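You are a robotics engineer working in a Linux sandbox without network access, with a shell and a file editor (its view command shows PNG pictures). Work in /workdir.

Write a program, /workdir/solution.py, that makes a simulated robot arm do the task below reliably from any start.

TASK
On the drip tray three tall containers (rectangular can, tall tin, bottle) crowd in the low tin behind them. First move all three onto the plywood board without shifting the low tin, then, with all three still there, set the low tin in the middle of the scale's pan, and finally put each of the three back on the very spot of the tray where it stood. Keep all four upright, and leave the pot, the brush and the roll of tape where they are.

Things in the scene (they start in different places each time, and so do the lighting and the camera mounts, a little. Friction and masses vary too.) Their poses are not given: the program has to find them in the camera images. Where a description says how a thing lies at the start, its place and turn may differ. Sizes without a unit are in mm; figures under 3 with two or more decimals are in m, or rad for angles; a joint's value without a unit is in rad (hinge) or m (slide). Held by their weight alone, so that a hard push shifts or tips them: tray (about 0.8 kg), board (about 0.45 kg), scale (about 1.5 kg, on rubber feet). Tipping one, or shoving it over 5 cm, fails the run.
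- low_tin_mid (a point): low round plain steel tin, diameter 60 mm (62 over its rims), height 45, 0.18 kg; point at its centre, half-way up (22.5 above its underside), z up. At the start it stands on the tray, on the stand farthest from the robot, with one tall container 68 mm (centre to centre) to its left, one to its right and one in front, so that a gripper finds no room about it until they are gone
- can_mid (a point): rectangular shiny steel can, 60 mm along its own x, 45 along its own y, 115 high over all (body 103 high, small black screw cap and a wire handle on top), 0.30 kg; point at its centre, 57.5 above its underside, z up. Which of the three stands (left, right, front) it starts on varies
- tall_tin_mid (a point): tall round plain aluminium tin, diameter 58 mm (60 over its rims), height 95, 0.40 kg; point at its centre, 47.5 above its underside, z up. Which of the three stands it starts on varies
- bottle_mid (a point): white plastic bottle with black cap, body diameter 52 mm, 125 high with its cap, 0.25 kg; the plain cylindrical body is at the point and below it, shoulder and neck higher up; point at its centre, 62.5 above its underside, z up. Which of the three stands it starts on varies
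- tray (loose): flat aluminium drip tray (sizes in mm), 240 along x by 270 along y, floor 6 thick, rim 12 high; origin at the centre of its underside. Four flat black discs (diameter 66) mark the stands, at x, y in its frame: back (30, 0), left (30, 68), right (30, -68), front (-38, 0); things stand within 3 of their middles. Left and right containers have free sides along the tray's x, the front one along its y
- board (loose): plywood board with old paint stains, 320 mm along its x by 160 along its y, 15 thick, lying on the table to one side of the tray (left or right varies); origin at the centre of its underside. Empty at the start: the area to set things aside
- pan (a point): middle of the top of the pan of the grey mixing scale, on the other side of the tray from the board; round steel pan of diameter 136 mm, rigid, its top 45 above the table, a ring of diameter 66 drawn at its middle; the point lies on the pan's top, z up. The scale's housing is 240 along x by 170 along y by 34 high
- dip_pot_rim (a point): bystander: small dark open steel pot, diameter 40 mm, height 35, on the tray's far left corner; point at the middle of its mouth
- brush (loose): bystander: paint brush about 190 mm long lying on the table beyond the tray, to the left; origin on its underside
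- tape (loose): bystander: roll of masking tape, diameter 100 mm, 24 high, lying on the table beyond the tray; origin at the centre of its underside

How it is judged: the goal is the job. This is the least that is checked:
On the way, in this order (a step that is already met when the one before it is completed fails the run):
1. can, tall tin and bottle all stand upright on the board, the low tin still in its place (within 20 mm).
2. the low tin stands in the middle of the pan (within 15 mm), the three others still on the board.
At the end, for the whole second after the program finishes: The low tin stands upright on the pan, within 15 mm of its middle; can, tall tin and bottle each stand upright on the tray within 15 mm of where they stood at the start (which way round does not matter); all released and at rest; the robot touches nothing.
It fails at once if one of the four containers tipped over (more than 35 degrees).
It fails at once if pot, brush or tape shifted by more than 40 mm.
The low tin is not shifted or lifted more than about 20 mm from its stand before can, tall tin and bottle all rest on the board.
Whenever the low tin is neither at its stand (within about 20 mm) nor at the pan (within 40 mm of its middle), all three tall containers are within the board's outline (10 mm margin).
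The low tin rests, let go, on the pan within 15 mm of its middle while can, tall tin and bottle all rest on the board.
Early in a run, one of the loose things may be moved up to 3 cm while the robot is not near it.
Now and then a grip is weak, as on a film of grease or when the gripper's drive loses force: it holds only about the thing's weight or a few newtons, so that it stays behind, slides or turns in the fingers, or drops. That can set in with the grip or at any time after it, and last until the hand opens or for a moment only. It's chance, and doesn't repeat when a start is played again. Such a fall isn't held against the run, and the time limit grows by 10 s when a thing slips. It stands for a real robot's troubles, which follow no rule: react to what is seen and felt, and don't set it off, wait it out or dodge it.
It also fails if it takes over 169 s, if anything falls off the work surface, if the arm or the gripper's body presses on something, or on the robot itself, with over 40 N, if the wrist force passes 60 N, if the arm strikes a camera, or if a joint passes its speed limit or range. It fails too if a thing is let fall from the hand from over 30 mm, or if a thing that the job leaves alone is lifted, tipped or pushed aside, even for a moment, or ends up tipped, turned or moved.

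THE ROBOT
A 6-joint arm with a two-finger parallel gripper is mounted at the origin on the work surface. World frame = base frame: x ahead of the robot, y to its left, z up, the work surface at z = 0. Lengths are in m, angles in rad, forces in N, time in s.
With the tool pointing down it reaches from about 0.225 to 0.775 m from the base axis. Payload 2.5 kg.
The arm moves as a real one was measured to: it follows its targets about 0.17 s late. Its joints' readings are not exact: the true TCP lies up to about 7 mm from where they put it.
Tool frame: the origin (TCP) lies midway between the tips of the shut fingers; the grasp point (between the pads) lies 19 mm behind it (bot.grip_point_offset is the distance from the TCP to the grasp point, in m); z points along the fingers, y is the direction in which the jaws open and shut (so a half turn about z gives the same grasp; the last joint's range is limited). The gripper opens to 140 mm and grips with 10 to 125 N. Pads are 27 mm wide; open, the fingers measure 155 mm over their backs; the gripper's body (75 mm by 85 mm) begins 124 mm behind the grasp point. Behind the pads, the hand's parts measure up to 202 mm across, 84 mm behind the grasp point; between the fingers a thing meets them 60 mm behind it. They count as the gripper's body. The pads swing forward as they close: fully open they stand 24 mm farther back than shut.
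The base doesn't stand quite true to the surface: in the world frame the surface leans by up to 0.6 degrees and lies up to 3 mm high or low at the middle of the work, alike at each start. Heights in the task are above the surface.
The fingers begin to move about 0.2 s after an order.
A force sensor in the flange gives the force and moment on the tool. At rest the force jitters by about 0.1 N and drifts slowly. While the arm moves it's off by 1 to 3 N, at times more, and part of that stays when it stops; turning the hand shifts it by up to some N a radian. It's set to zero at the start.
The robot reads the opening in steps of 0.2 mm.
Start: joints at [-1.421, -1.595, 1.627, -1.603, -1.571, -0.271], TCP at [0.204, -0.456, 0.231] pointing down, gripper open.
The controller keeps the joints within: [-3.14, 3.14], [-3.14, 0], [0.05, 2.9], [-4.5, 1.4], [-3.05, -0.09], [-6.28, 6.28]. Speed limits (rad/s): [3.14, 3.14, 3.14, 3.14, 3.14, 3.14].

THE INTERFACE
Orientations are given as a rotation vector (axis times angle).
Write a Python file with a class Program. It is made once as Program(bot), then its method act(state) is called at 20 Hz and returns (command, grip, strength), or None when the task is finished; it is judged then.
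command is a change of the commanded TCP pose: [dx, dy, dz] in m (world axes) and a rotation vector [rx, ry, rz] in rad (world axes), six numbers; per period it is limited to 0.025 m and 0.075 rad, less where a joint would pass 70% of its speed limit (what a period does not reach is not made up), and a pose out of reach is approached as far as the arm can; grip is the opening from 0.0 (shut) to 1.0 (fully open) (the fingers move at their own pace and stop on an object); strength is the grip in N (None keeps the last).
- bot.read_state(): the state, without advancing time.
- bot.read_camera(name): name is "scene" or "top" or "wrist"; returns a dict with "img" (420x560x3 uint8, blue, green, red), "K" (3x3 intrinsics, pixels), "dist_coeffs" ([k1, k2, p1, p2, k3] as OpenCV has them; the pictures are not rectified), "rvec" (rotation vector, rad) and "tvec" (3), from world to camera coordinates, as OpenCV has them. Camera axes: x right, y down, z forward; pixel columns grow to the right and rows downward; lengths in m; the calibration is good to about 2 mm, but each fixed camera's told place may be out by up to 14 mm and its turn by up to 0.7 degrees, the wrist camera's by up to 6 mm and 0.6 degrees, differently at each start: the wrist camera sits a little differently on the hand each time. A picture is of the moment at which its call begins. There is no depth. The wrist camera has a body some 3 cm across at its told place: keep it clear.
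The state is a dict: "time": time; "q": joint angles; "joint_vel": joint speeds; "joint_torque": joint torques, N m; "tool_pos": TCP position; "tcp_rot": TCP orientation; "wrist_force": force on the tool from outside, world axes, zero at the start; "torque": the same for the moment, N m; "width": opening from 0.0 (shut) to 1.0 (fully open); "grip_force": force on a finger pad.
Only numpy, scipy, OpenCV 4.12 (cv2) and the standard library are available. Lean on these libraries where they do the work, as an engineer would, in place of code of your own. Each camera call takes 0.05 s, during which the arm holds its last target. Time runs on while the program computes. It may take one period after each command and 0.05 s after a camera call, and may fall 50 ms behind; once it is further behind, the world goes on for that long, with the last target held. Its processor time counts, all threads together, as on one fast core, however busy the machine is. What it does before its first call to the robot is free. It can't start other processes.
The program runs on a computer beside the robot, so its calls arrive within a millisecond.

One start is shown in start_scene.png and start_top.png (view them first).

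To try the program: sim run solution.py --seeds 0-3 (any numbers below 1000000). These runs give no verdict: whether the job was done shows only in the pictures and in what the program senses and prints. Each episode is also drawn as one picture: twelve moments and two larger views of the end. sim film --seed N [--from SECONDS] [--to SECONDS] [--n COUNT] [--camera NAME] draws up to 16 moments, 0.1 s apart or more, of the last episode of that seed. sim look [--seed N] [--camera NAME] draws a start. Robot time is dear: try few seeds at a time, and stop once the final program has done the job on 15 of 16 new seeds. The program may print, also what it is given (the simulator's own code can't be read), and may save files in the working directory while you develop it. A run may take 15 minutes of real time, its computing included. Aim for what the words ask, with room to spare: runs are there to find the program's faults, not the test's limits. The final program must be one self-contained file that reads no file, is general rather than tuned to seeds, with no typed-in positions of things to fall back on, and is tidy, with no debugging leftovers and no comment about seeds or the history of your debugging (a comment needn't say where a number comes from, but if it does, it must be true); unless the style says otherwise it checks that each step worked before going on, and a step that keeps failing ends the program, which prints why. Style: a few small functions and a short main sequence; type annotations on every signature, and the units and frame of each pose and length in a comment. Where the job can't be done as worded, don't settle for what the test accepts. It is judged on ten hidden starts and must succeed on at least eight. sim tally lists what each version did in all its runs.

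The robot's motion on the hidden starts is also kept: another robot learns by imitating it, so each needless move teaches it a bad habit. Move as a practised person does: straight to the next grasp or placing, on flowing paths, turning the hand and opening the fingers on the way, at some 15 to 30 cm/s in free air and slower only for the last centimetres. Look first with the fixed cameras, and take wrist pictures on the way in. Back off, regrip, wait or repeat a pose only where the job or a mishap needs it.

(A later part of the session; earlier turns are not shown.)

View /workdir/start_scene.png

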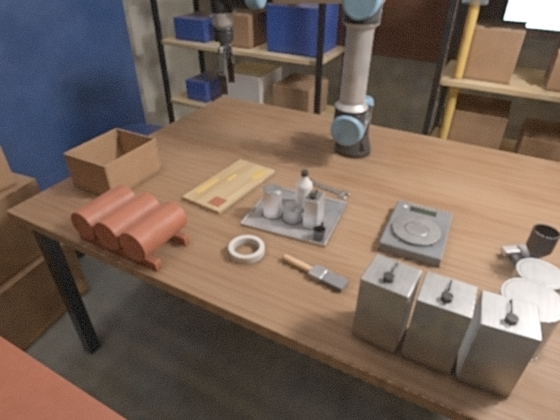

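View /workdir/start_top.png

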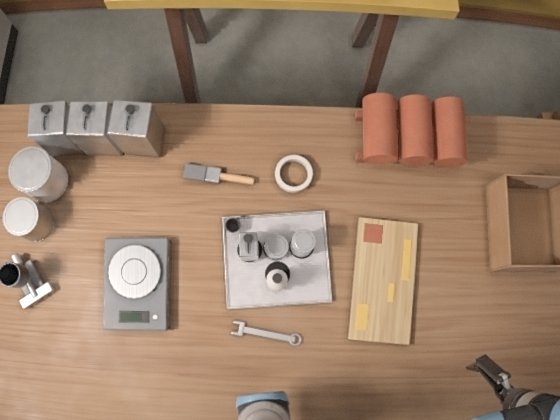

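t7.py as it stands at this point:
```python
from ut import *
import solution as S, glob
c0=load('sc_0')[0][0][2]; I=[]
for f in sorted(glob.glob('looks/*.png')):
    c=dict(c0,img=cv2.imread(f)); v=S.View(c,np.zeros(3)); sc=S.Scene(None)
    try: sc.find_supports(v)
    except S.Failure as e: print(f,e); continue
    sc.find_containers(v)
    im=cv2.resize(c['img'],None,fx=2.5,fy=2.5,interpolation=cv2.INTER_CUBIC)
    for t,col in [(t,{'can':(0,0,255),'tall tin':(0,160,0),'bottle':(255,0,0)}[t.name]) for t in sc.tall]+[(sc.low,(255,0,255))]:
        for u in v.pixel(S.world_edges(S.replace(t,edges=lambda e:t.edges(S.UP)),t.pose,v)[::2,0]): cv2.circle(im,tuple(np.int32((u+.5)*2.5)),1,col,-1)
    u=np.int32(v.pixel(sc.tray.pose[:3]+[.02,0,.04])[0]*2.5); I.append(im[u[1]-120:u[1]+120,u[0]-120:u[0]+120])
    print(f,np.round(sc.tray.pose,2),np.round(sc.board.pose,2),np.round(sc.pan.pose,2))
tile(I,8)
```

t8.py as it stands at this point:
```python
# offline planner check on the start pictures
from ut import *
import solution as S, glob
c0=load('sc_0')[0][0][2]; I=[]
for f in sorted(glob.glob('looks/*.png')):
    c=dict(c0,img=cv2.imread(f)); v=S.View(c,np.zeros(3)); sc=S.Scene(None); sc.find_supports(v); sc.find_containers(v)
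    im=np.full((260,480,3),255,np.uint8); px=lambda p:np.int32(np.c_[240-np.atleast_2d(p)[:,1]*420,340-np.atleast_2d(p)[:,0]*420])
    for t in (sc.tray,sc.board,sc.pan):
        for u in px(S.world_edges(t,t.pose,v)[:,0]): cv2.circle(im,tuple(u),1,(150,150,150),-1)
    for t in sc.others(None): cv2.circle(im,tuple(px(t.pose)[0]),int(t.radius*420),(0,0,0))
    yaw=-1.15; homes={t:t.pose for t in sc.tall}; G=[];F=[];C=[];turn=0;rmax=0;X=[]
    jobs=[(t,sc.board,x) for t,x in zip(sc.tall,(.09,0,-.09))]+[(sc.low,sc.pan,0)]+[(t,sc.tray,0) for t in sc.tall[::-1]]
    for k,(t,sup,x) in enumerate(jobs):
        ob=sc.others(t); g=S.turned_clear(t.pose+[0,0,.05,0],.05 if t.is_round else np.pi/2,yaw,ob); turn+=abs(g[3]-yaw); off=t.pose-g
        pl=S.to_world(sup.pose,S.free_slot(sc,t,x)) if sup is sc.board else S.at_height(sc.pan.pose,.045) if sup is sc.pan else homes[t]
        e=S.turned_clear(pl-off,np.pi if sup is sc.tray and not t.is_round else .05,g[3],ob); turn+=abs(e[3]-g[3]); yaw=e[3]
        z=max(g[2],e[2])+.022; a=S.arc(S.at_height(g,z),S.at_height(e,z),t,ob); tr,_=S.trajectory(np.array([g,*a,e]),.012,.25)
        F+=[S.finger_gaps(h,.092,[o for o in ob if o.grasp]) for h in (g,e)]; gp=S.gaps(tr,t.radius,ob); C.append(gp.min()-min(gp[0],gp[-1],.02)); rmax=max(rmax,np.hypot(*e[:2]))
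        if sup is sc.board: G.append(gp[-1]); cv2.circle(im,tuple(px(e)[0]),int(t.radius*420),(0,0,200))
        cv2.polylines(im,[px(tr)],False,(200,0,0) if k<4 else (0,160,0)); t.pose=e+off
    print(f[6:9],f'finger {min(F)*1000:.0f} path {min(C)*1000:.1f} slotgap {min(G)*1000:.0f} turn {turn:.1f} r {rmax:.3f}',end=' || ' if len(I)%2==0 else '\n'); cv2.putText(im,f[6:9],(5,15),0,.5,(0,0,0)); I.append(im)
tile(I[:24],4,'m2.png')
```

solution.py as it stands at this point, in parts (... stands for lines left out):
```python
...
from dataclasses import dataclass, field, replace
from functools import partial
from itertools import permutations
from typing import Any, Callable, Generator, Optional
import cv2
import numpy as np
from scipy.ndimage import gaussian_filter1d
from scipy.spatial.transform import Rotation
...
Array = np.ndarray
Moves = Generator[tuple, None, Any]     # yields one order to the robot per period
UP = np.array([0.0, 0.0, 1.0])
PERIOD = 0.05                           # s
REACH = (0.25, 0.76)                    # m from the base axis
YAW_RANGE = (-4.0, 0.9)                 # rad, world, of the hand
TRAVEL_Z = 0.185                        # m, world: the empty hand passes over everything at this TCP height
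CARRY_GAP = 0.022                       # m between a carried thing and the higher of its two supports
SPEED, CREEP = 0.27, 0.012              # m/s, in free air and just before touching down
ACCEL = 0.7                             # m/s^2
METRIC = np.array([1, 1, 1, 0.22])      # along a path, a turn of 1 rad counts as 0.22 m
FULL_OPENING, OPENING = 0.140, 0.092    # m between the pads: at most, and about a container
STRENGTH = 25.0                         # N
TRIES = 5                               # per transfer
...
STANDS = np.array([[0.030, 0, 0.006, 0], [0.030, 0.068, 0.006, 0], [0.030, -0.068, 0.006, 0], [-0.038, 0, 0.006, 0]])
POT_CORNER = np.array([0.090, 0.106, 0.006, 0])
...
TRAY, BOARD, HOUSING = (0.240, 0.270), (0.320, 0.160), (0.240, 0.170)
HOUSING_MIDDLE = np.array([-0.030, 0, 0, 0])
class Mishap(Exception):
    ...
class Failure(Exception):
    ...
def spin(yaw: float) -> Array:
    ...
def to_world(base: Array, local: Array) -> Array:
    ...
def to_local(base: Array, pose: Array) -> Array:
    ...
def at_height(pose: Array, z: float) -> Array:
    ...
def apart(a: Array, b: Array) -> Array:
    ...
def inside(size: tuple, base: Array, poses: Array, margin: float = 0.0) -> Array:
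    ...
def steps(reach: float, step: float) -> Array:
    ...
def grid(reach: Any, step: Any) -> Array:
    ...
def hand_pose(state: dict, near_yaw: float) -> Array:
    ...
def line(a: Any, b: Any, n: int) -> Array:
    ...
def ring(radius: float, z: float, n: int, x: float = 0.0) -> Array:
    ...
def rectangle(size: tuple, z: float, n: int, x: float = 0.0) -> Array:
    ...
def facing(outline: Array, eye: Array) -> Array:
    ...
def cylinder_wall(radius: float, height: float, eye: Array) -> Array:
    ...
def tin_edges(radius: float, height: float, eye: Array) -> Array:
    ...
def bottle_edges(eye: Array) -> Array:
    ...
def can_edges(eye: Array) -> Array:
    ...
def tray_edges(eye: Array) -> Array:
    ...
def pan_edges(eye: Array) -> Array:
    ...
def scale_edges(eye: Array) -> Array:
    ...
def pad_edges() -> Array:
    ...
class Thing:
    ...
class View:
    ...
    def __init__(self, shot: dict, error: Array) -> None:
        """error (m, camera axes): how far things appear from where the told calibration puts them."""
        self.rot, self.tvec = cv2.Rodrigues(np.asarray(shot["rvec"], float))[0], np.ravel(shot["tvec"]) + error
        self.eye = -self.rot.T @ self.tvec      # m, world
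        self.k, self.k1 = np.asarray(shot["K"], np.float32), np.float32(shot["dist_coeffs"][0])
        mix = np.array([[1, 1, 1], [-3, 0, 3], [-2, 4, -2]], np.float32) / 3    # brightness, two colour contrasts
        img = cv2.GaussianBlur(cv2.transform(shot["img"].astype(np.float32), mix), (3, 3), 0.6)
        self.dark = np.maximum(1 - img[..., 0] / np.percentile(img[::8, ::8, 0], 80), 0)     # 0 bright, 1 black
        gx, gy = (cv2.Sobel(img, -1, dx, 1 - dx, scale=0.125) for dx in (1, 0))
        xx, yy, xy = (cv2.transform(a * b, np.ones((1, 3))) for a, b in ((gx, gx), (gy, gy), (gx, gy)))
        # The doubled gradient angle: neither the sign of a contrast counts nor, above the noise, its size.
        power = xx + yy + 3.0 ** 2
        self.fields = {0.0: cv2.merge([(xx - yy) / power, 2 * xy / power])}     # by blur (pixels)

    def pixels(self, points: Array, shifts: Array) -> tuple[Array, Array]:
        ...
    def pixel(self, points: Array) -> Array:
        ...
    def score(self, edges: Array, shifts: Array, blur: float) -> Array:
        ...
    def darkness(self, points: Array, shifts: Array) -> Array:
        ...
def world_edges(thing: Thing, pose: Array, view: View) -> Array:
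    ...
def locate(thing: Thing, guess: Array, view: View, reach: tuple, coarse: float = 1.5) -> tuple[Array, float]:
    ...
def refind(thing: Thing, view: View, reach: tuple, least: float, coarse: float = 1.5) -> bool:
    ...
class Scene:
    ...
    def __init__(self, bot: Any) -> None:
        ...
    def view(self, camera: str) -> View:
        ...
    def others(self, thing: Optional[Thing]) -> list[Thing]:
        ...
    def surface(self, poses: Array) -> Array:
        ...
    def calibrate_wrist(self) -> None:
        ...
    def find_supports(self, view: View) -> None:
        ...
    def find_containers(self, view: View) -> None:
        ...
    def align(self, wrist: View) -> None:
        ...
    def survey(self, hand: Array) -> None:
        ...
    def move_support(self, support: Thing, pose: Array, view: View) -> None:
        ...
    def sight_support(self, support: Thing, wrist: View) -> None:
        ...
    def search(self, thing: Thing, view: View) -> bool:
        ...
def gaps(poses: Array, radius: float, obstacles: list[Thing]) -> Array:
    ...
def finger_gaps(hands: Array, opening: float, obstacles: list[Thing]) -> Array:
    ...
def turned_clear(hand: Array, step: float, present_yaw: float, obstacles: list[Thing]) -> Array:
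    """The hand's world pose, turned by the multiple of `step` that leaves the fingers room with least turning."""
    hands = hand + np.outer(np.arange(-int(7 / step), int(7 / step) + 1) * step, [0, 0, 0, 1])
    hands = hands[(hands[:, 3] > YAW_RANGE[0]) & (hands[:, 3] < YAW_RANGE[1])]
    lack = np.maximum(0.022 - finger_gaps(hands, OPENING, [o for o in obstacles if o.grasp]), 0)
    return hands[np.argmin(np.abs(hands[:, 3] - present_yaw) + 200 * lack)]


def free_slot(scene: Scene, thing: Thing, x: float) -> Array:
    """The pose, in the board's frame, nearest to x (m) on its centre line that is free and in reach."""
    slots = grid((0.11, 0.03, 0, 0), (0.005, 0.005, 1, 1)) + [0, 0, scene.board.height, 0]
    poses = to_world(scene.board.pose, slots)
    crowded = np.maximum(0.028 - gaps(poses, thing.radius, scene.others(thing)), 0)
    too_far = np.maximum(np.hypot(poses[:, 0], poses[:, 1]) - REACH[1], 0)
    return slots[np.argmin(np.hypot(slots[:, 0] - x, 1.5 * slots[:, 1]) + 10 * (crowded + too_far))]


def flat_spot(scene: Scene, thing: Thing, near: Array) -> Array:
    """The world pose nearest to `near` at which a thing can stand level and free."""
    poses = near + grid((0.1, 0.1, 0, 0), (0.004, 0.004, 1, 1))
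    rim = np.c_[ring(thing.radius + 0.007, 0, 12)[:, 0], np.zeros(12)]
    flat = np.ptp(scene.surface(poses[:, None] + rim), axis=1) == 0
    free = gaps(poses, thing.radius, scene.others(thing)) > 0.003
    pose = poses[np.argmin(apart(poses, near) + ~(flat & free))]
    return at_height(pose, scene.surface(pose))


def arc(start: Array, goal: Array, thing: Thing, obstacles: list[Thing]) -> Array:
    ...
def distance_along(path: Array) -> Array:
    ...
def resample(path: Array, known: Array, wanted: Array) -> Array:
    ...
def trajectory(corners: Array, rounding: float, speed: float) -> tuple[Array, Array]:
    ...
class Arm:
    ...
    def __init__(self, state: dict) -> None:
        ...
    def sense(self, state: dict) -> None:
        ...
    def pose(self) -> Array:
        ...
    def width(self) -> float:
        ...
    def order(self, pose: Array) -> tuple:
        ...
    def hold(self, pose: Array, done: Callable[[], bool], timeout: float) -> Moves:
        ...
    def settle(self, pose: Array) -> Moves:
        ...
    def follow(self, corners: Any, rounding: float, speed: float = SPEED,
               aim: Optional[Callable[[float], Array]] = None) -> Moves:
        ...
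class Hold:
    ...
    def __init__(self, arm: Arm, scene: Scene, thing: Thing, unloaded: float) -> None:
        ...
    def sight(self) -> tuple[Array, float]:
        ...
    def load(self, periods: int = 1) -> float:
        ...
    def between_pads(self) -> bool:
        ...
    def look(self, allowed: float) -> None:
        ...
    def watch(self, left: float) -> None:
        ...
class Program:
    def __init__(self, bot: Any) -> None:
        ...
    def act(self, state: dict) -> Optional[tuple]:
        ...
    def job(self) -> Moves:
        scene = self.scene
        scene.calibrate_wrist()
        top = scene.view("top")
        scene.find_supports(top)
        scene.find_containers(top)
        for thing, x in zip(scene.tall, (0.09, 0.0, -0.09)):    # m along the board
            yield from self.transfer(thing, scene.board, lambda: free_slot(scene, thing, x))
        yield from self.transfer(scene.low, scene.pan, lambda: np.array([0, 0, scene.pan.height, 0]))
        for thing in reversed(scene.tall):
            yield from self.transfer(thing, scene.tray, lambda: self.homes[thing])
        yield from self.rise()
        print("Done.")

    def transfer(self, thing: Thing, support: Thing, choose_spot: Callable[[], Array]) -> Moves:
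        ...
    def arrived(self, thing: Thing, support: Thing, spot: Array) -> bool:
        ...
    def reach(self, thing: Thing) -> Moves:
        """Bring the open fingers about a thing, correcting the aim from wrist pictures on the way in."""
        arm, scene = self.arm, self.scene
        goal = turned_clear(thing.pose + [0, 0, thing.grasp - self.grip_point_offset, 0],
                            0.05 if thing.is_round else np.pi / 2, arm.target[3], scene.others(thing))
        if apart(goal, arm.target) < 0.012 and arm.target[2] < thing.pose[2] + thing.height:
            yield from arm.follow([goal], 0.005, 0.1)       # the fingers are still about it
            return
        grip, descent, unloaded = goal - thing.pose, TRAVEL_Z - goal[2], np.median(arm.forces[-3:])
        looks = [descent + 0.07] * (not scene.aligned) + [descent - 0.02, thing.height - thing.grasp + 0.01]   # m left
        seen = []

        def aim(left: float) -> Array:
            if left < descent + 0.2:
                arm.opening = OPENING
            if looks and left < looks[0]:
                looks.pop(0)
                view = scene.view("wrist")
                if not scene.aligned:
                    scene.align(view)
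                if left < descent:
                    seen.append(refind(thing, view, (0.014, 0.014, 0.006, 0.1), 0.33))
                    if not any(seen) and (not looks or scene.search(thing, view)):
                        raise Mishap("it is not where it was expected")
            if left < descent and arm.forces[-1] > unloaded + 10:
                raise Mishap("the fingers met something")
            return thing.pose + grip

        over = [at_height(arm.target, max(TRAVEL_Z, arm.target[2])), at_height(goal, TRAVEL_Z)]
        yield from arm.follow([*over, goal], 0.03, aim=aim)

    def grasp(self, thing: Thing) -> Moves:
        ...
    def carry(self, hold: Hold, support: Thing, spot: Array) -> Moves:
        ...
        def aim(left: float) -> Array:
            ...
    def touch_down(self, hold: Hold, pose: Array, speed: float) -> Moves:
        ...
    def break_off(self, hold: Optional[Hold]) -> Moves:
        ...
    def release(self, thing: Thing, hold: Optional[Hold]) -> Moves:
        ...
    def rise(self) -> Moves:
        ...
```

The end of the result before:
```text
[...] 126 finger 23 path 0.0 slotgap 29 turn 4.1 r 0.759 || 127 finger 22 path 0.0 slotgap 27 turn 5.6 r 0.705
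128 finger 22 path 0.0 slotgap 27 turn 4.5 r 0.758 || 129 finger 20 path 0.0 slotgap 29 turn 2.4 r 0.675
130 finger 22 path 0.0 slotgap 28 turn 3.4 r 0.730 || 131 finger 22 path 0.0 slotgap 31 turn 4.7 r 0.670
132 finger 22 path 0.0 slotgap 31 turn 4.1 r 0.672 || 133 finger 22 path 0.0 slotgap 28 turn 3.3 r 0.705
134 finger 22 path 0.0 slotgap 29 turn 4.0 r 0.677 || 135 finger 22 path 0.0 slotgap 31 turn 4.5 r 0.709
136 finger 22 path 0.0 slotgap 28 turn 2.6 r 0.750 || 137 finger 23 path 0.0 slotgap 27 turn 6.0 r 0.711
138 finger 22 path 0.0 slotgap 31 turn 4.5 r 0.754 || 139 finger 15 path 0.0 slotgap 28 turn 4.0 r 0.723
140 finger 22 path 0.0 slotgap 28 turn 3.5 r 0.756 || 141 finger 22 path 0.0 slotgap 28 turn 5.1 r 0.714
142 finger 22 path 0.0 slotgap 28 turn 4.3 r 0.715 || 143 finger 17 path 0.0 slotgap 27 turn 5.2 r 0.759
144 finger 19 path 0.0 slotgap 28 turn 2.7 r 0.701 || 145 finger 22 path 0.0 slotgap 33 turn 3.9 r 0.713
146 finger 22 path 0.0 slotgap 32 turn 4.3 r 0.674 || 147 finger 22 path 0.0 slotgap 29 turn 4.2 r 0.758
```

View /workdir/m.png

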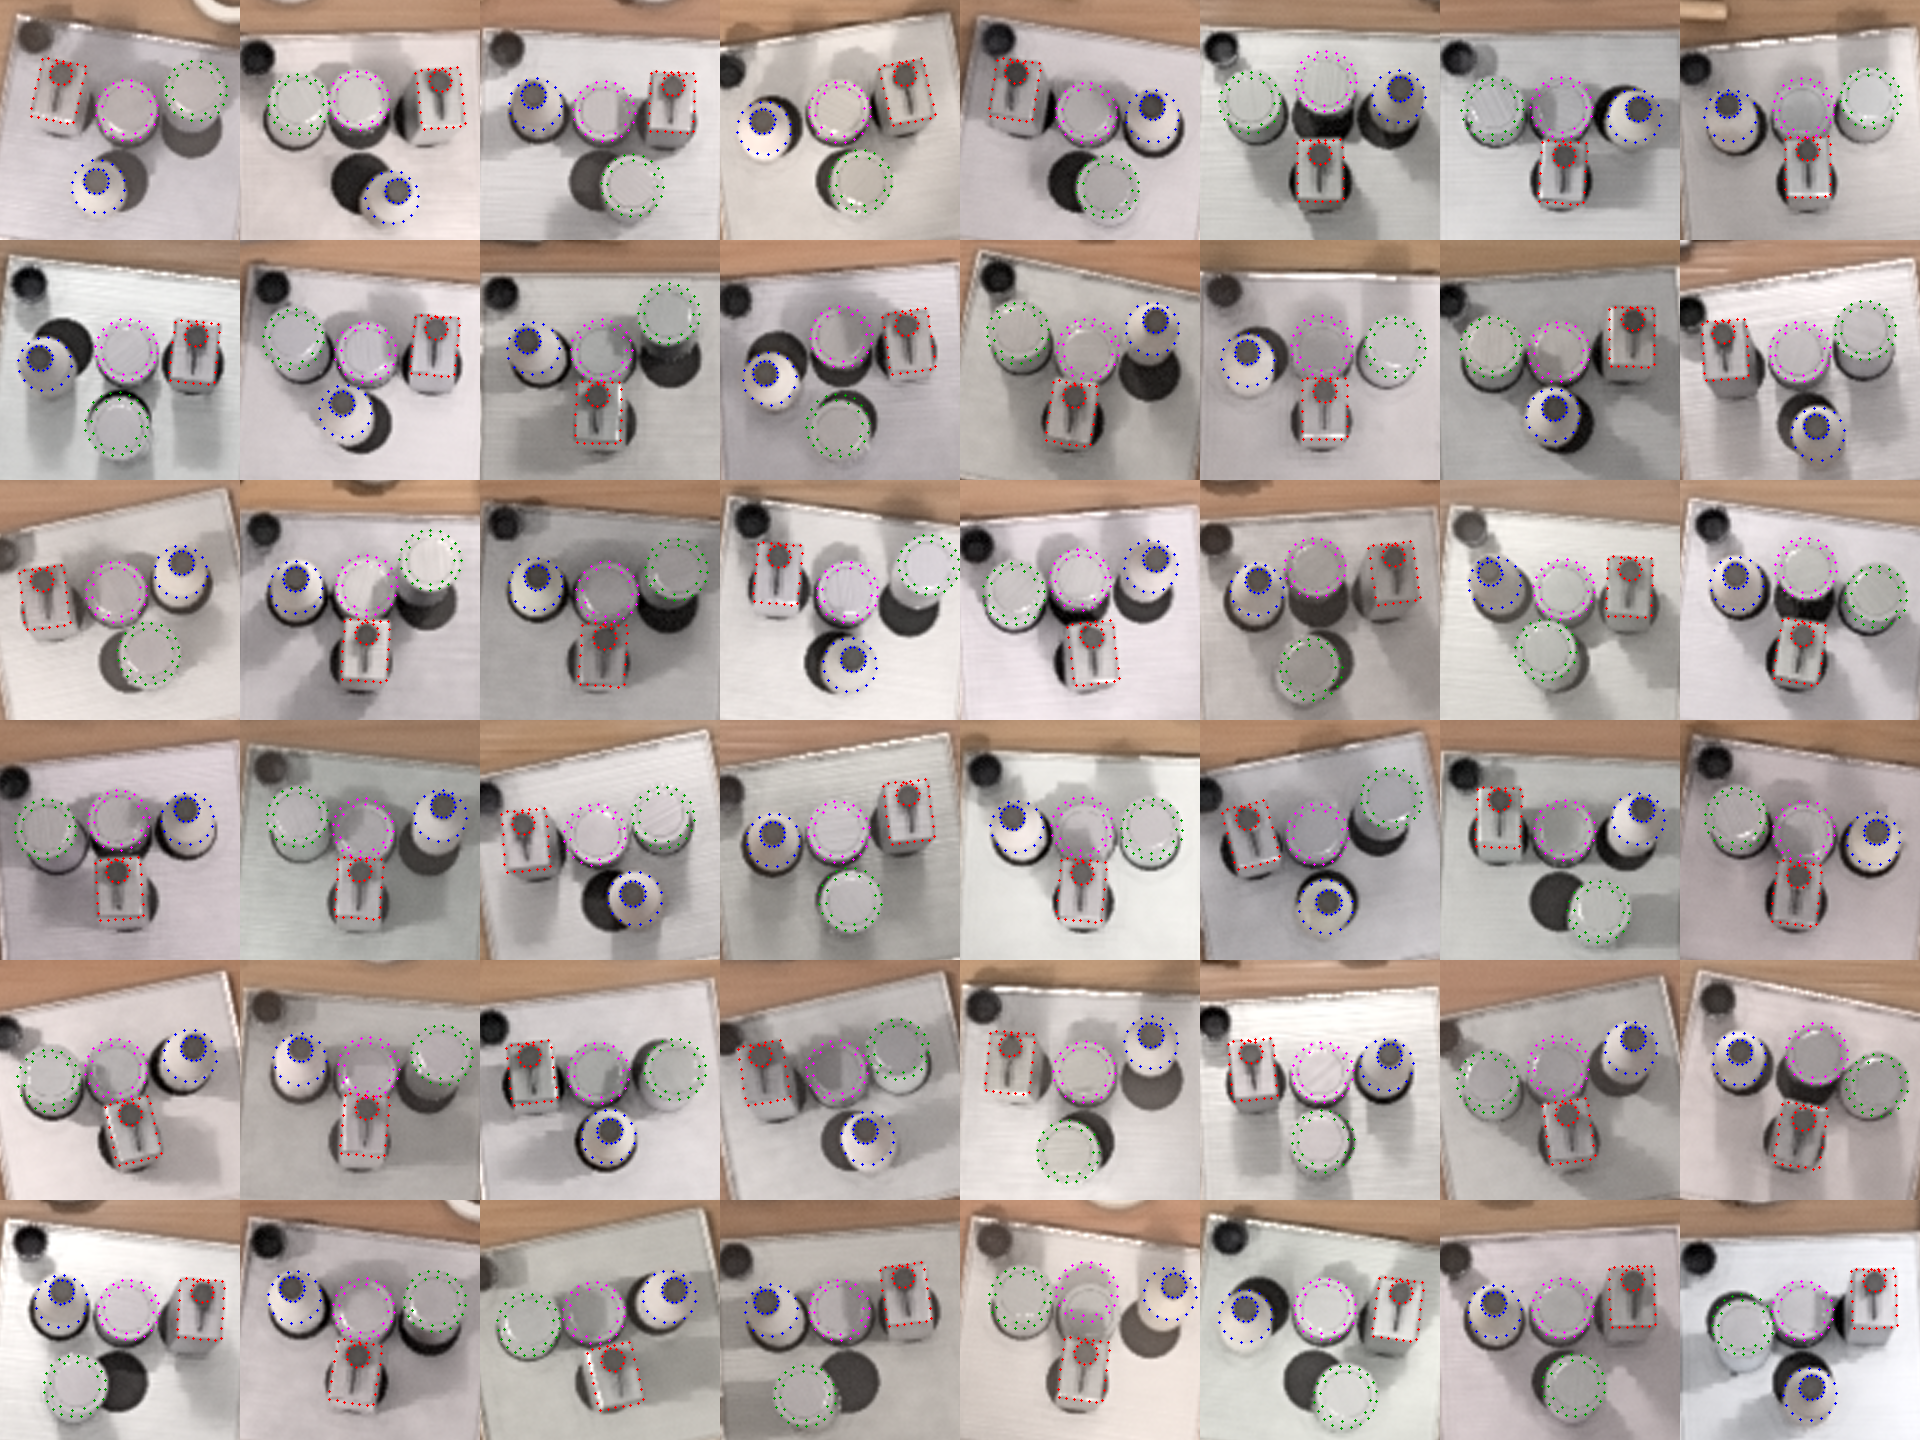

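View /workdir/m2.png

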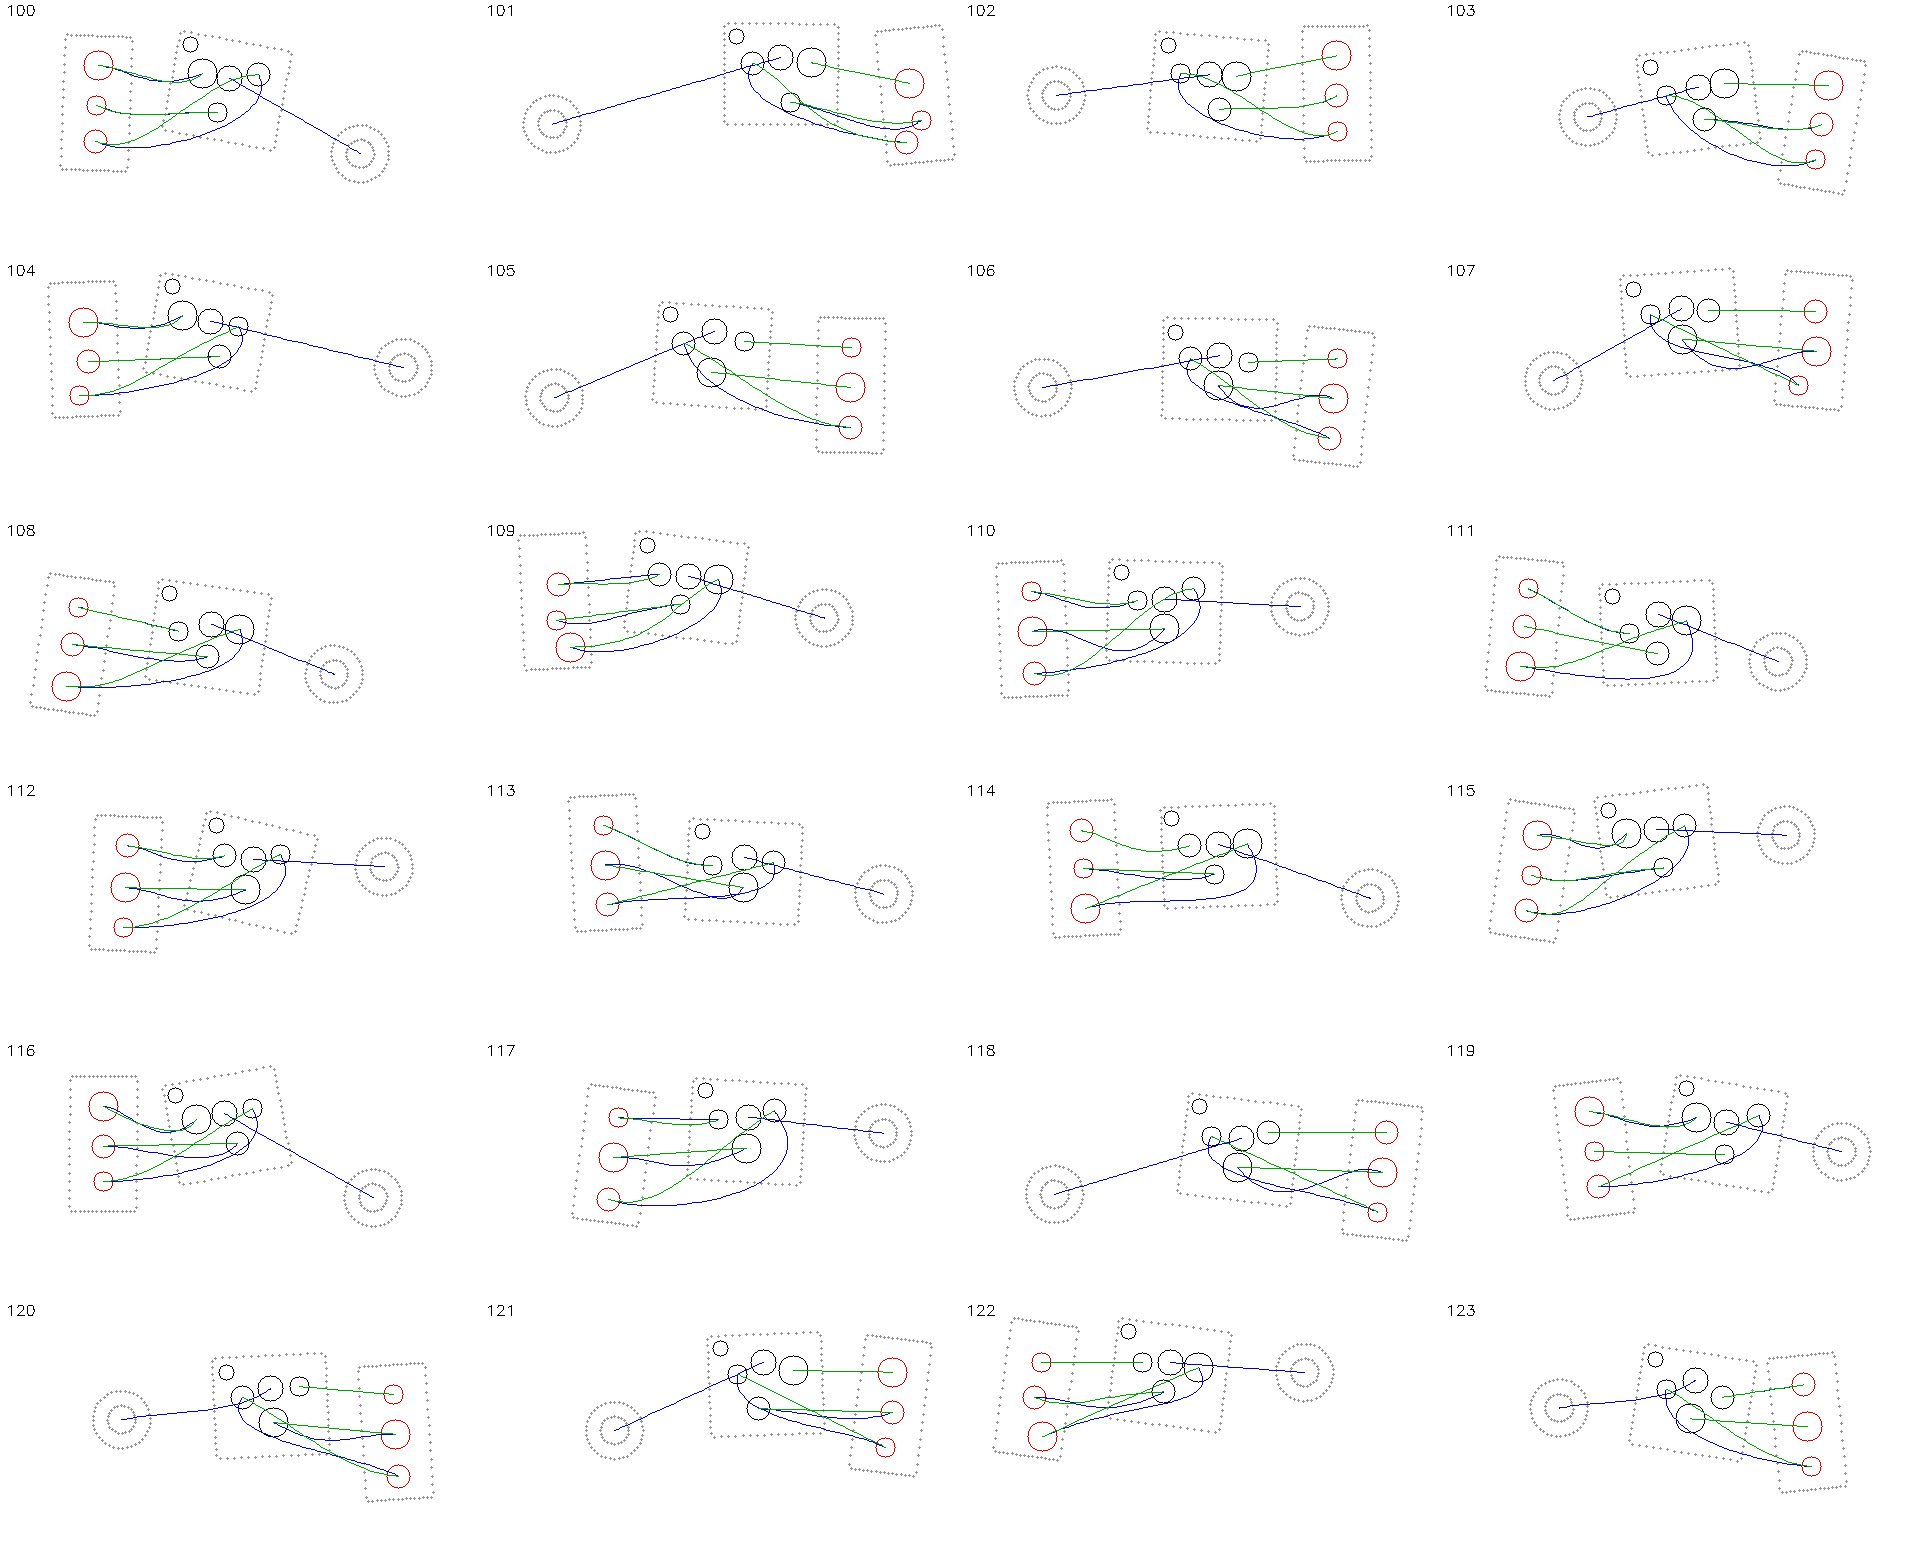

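```bash
cd /workdir; for s in $(seq 148 195); do f=$(sim look --seed $s --camera top | awk '{print $2}'); mv $f looks/$s.png; done
python3 - <<'E'
s=open('solution.py').read()
def rp(a,b):
    global s
    assert s.count(a)==1,(s.count(a),a); s=s.replace(a,b)
a=s.index("def free_slot"); b=s.index("def flat_spot")
s=s[:a]+'''def grip_pose(thing: Thing, present_yaw: float, obstacles: list[Thing]) -> Array:
    """World pose of the hand's grasp point about a thing; the can is taken across one of its two widths."""
    return turned_clear(thing.pose + [0, 0, thing.grasp, 0], 0.05 if thing.is_round else np.pi / 2, present_yaw, obstacles)


def clearing_order(scene: Scene) -> list[Thing]:
    """The tall three from the board's side on, but the front one first if it is in the fingers' way."""
    near, front, far = scene.tall
    room = [finger_gaps(grip_pose(thing, 0.0, scene.others(thing)), OPENING, scene.others(thing)) for thing in (near, front)]
    return [near, front, far] if room[0] > min(0.016, room[1]) else [front, near, far]


def overreach(poses: Array) -> Array:
    """How far (m) world poses lie out of reach."""
    return np.maximum(np.hypot(poses[..., 0], poses[..., 1]) - REACH[1], 0)


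def board_row(board: Thing) -> Array:
    """Three poses in the board's frame, farthest first: a row, shifted or staggered only to stay in reach."""
    x, y, stagger = grid((0.03, 0.03, 0.035), (0.005, 0.005, 0.005)).T[..., None]
    rows = np.zeros((len(x), 3, 4)) + [0, 0, board.height, 0]
    rows[..., 0], rows[..., 1] = x + np.sqrt(0.094 ** 2 - 4 * stagger ** 2) * [1, 0, -1], y + stagger * [1, -1, 1]
    outer = np.abs(rows[..., :2]).max(1)
    cost = np.abs(x[:, 0]) + outer[:, 1] + np.any(outer > (0.12, 0.036), 1)
    return rows[np.argmin(cost + 10 * overreach(to_world(board.pose, rows)).sum(1))]


def free_slot(scene: Scene, thing: Thing) -> Array:
    """The free pose, in the board's frame, that is nearest to the thing's place in the row."""
    slots = grid((0.12, 0.035, 0, 0), (0.005, 0.005, 1, 1)) + [0, 0, scene.board.height, 0]
    poses, wanted = to_world(scene.board.pose, slots), board_row(scene.board)[scene.tall.index(thing)]
    crowded = np.maximum(0.022 - gaps(poses, thing.radius, scene.others(thing)), 0)
    return slots[np.argmin(apart(slots, wanted) + 10 * (crowded + overreach(poses)))]


'''+s[b:]
rp('''        for thing, x in zip(scene.tall, (0.09, 0.0, -0.09)):    # m along the board
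            yield from self.transfer(thing, scene.board, lambda: free_slot(scene, thing, x))''','''        order = clearing_order(scene)
        for thing in order:
            yield from self.transfer(thing, scene.board, lambda: free_slot(scene, thing))''')
rp("reversed(scene.tall)","reversed(order)")
rp('''turned_clear(thing.pose + [0, 0, thing.grasp - self.grip_point_offset, 0],
                            0.05 if thing.is_round else np.pi / 2, arm.target[3], scene.others(thing))''','''grip_pose(thing, arm.target[3], scene.others(thing)) - [0, 0, self.grip_point_offset, 0]''')
rp("np.maximum(1 - img[..., 0] / np.percentile(img[::8, ::8, 0], 80), 0)     # 0 bright, 1 black","np.clip(1.5 - 2 * img[..., 0] / np.percentile(img[::8, ::8, 0], 80), 0, 1)    # 1 where black")
open('solution.py','w').write(s)
s=open('t8.py').read()
s=s.replace("[(t,sc.board,x) for t,x in zip(sc.tall,(.09,0,-.09))]","[(t,sc.board,0) for t in S.clearing_order(sc)]").replace("sc.tall[::-1]","S.clearing_order(sc)[::-1]").replace("free_slot(sc,t,x)","free_slot(sc,t)")
s=s.replace("    print(f[6:9],","    if min(F)<.016 or min(G)<.022 or min(C)<-.001 or rmax>.761: print(f[6:9],").replace("end=' || ' if len(I)%2==0 else '\\n'); ","end='\\n')\n    ")
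open('t8.py','w').write(s)
s=open('t7.py').read().replace("tile(I,8)","tile(I[:48],8);tile(I[48:],8,'m3.png')"); open('t7.py','w').write(s)
E
python3 t8.py; python3 t7.py | awk '/not/ || NR>48' | tr -d '[]' | awk '{printf "%s b(%s %s) p(%s %s) | ", substr($1,7,3),$6,$7,$10,$11}'
```

View /workdir/m.png

View /workdir/m3.png

```text
106 finger 13 path 0.0 slotgap 27 turn 3.7 r 0.666
113 finger 12 path 0.0 slotgap 28 turn 4.3 r 0.759
134 finger 13 path 0.0 slotgap 31 turn 4.9 r 0.681
139 finger 15 path 0.0 slotgap 27 turn 4.0 r 0.727
155 finger 13 path 0.0 slotgap 27 turn 3.4 r 0.726
157 finger 8 path 0.0 slotgap 28 turn 3.0 r 0.755
158 finger 15 path 0.0 slotgap 27 turn 3.1 r 0.757
168 finger 8 path 0.0 slotgap 28 turn 3.9 r 0.682
185 finger 14 path 0.0 slotgap 28 turn 3.0 r 0.707
195 finger 11 path 0.0 slotgap 27 turn 3.2 r 0.736
148 b(0.47 -0.25) p(0.45 0.35) | 149 b(0.54 0.23) p(0.5 -0.45) | 150 b(0.57 -0.39) p(0.56 0.33) | 151 b(0.5 -0.34) p(0.56 0.26) | 152 b(0.61 -0.3) p(0.47 0.32) | 153 b(0.53 -0.25) p(0.56 0.33) | 154 b(0.58 0.33) p(0.47 -0.25) | 155 b(0.55 -0.33) p(0.48 0.35) | 156 b(0.52 -0.4) p(0.52 0.23) | 157 b(0.61 -0.28) p(0.41 0.39) | 158 b(0.57 -0.37) p(0.57 0.27) | 159 b(0.48 -0.23) p(0.57 0.36) | 160 b(0.5 0.23) p(0.54 -0.39) | 161 b(0.58 0.35) p(0.44 -0.34) | 162 b(0.55 -0.39) p(0.45 0.22) | 163 b(0.56 -0.25) p(0.54 0.39) | 164 b(0.51 -0.31) p(0.48 0.34) | 165 b(0.56 -0.27) p(0.57 0.35) | 166 b(0.43 -0.32) p(0.46 0.34) | 167 b(0.48 -0.41) p(0.52 0.32) | 168 b(0.52 0.3) p(0.41 -0.42) | 169 b(0.55 -0.23) p(0.56 0.41) | 170 b(0.5 0.24) p(0.44 -0.4) | 171 b(0.63 -0.27) p(0.61 0.31) | 172 b(0.49 -0.29) p(0.51 0.35) | 173 b(0.57 -0.29) p(0.48 0.38) | 174 b(0.5 0.34) p(0.49 -0.22) | 175 b(0.54 0.36) p(0.48 -0.34) | 176 b(0.5 0.29) p(0.51 -0.4) | 177 b(0.55 0.29) p(0.44 -0.31) | 178 b(0.5 0.29) p(0.48 -0.33) | 179 b(0.44 -0.36) p(0.44 0.42) | 180 b(0.58 0.29) p(0.58 -0.39) | 181 b(0.55 -0.37) p(0.51 0.27) | 182 b(0.59 -0.33) p(0.38 0.34) | 183 b(0.45 0.24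) p(0.46 -0.36) | 184 b(0.58 -0.35) p(0.57 0.31) | 185 b(0.58 0.21) p(0.54 -0.42) | 186 b(0.56 -0.37) p(0.56 0.24) | 187 b(0.64 0.18) p(0.57 -0.44) | 188 b(0.55 0.36) p(0.55 -0.2) | 189 b(0.61 0.36) p(0.55 -0.26) | 190 b(0.52 0.35) p(0.55 -0.38) | 191 b(0.58 -0.25) p(0.44 0.41) | 192 b(0.5 0.27) p(0.45 -0.45) | 193 b(0.56 0.31) p(0.5 -0.29) | 194 b(0.51 0.43) p(0.51 -0.29) | 195 b(0.52 -0.39) p(0.61 0.31) |
```

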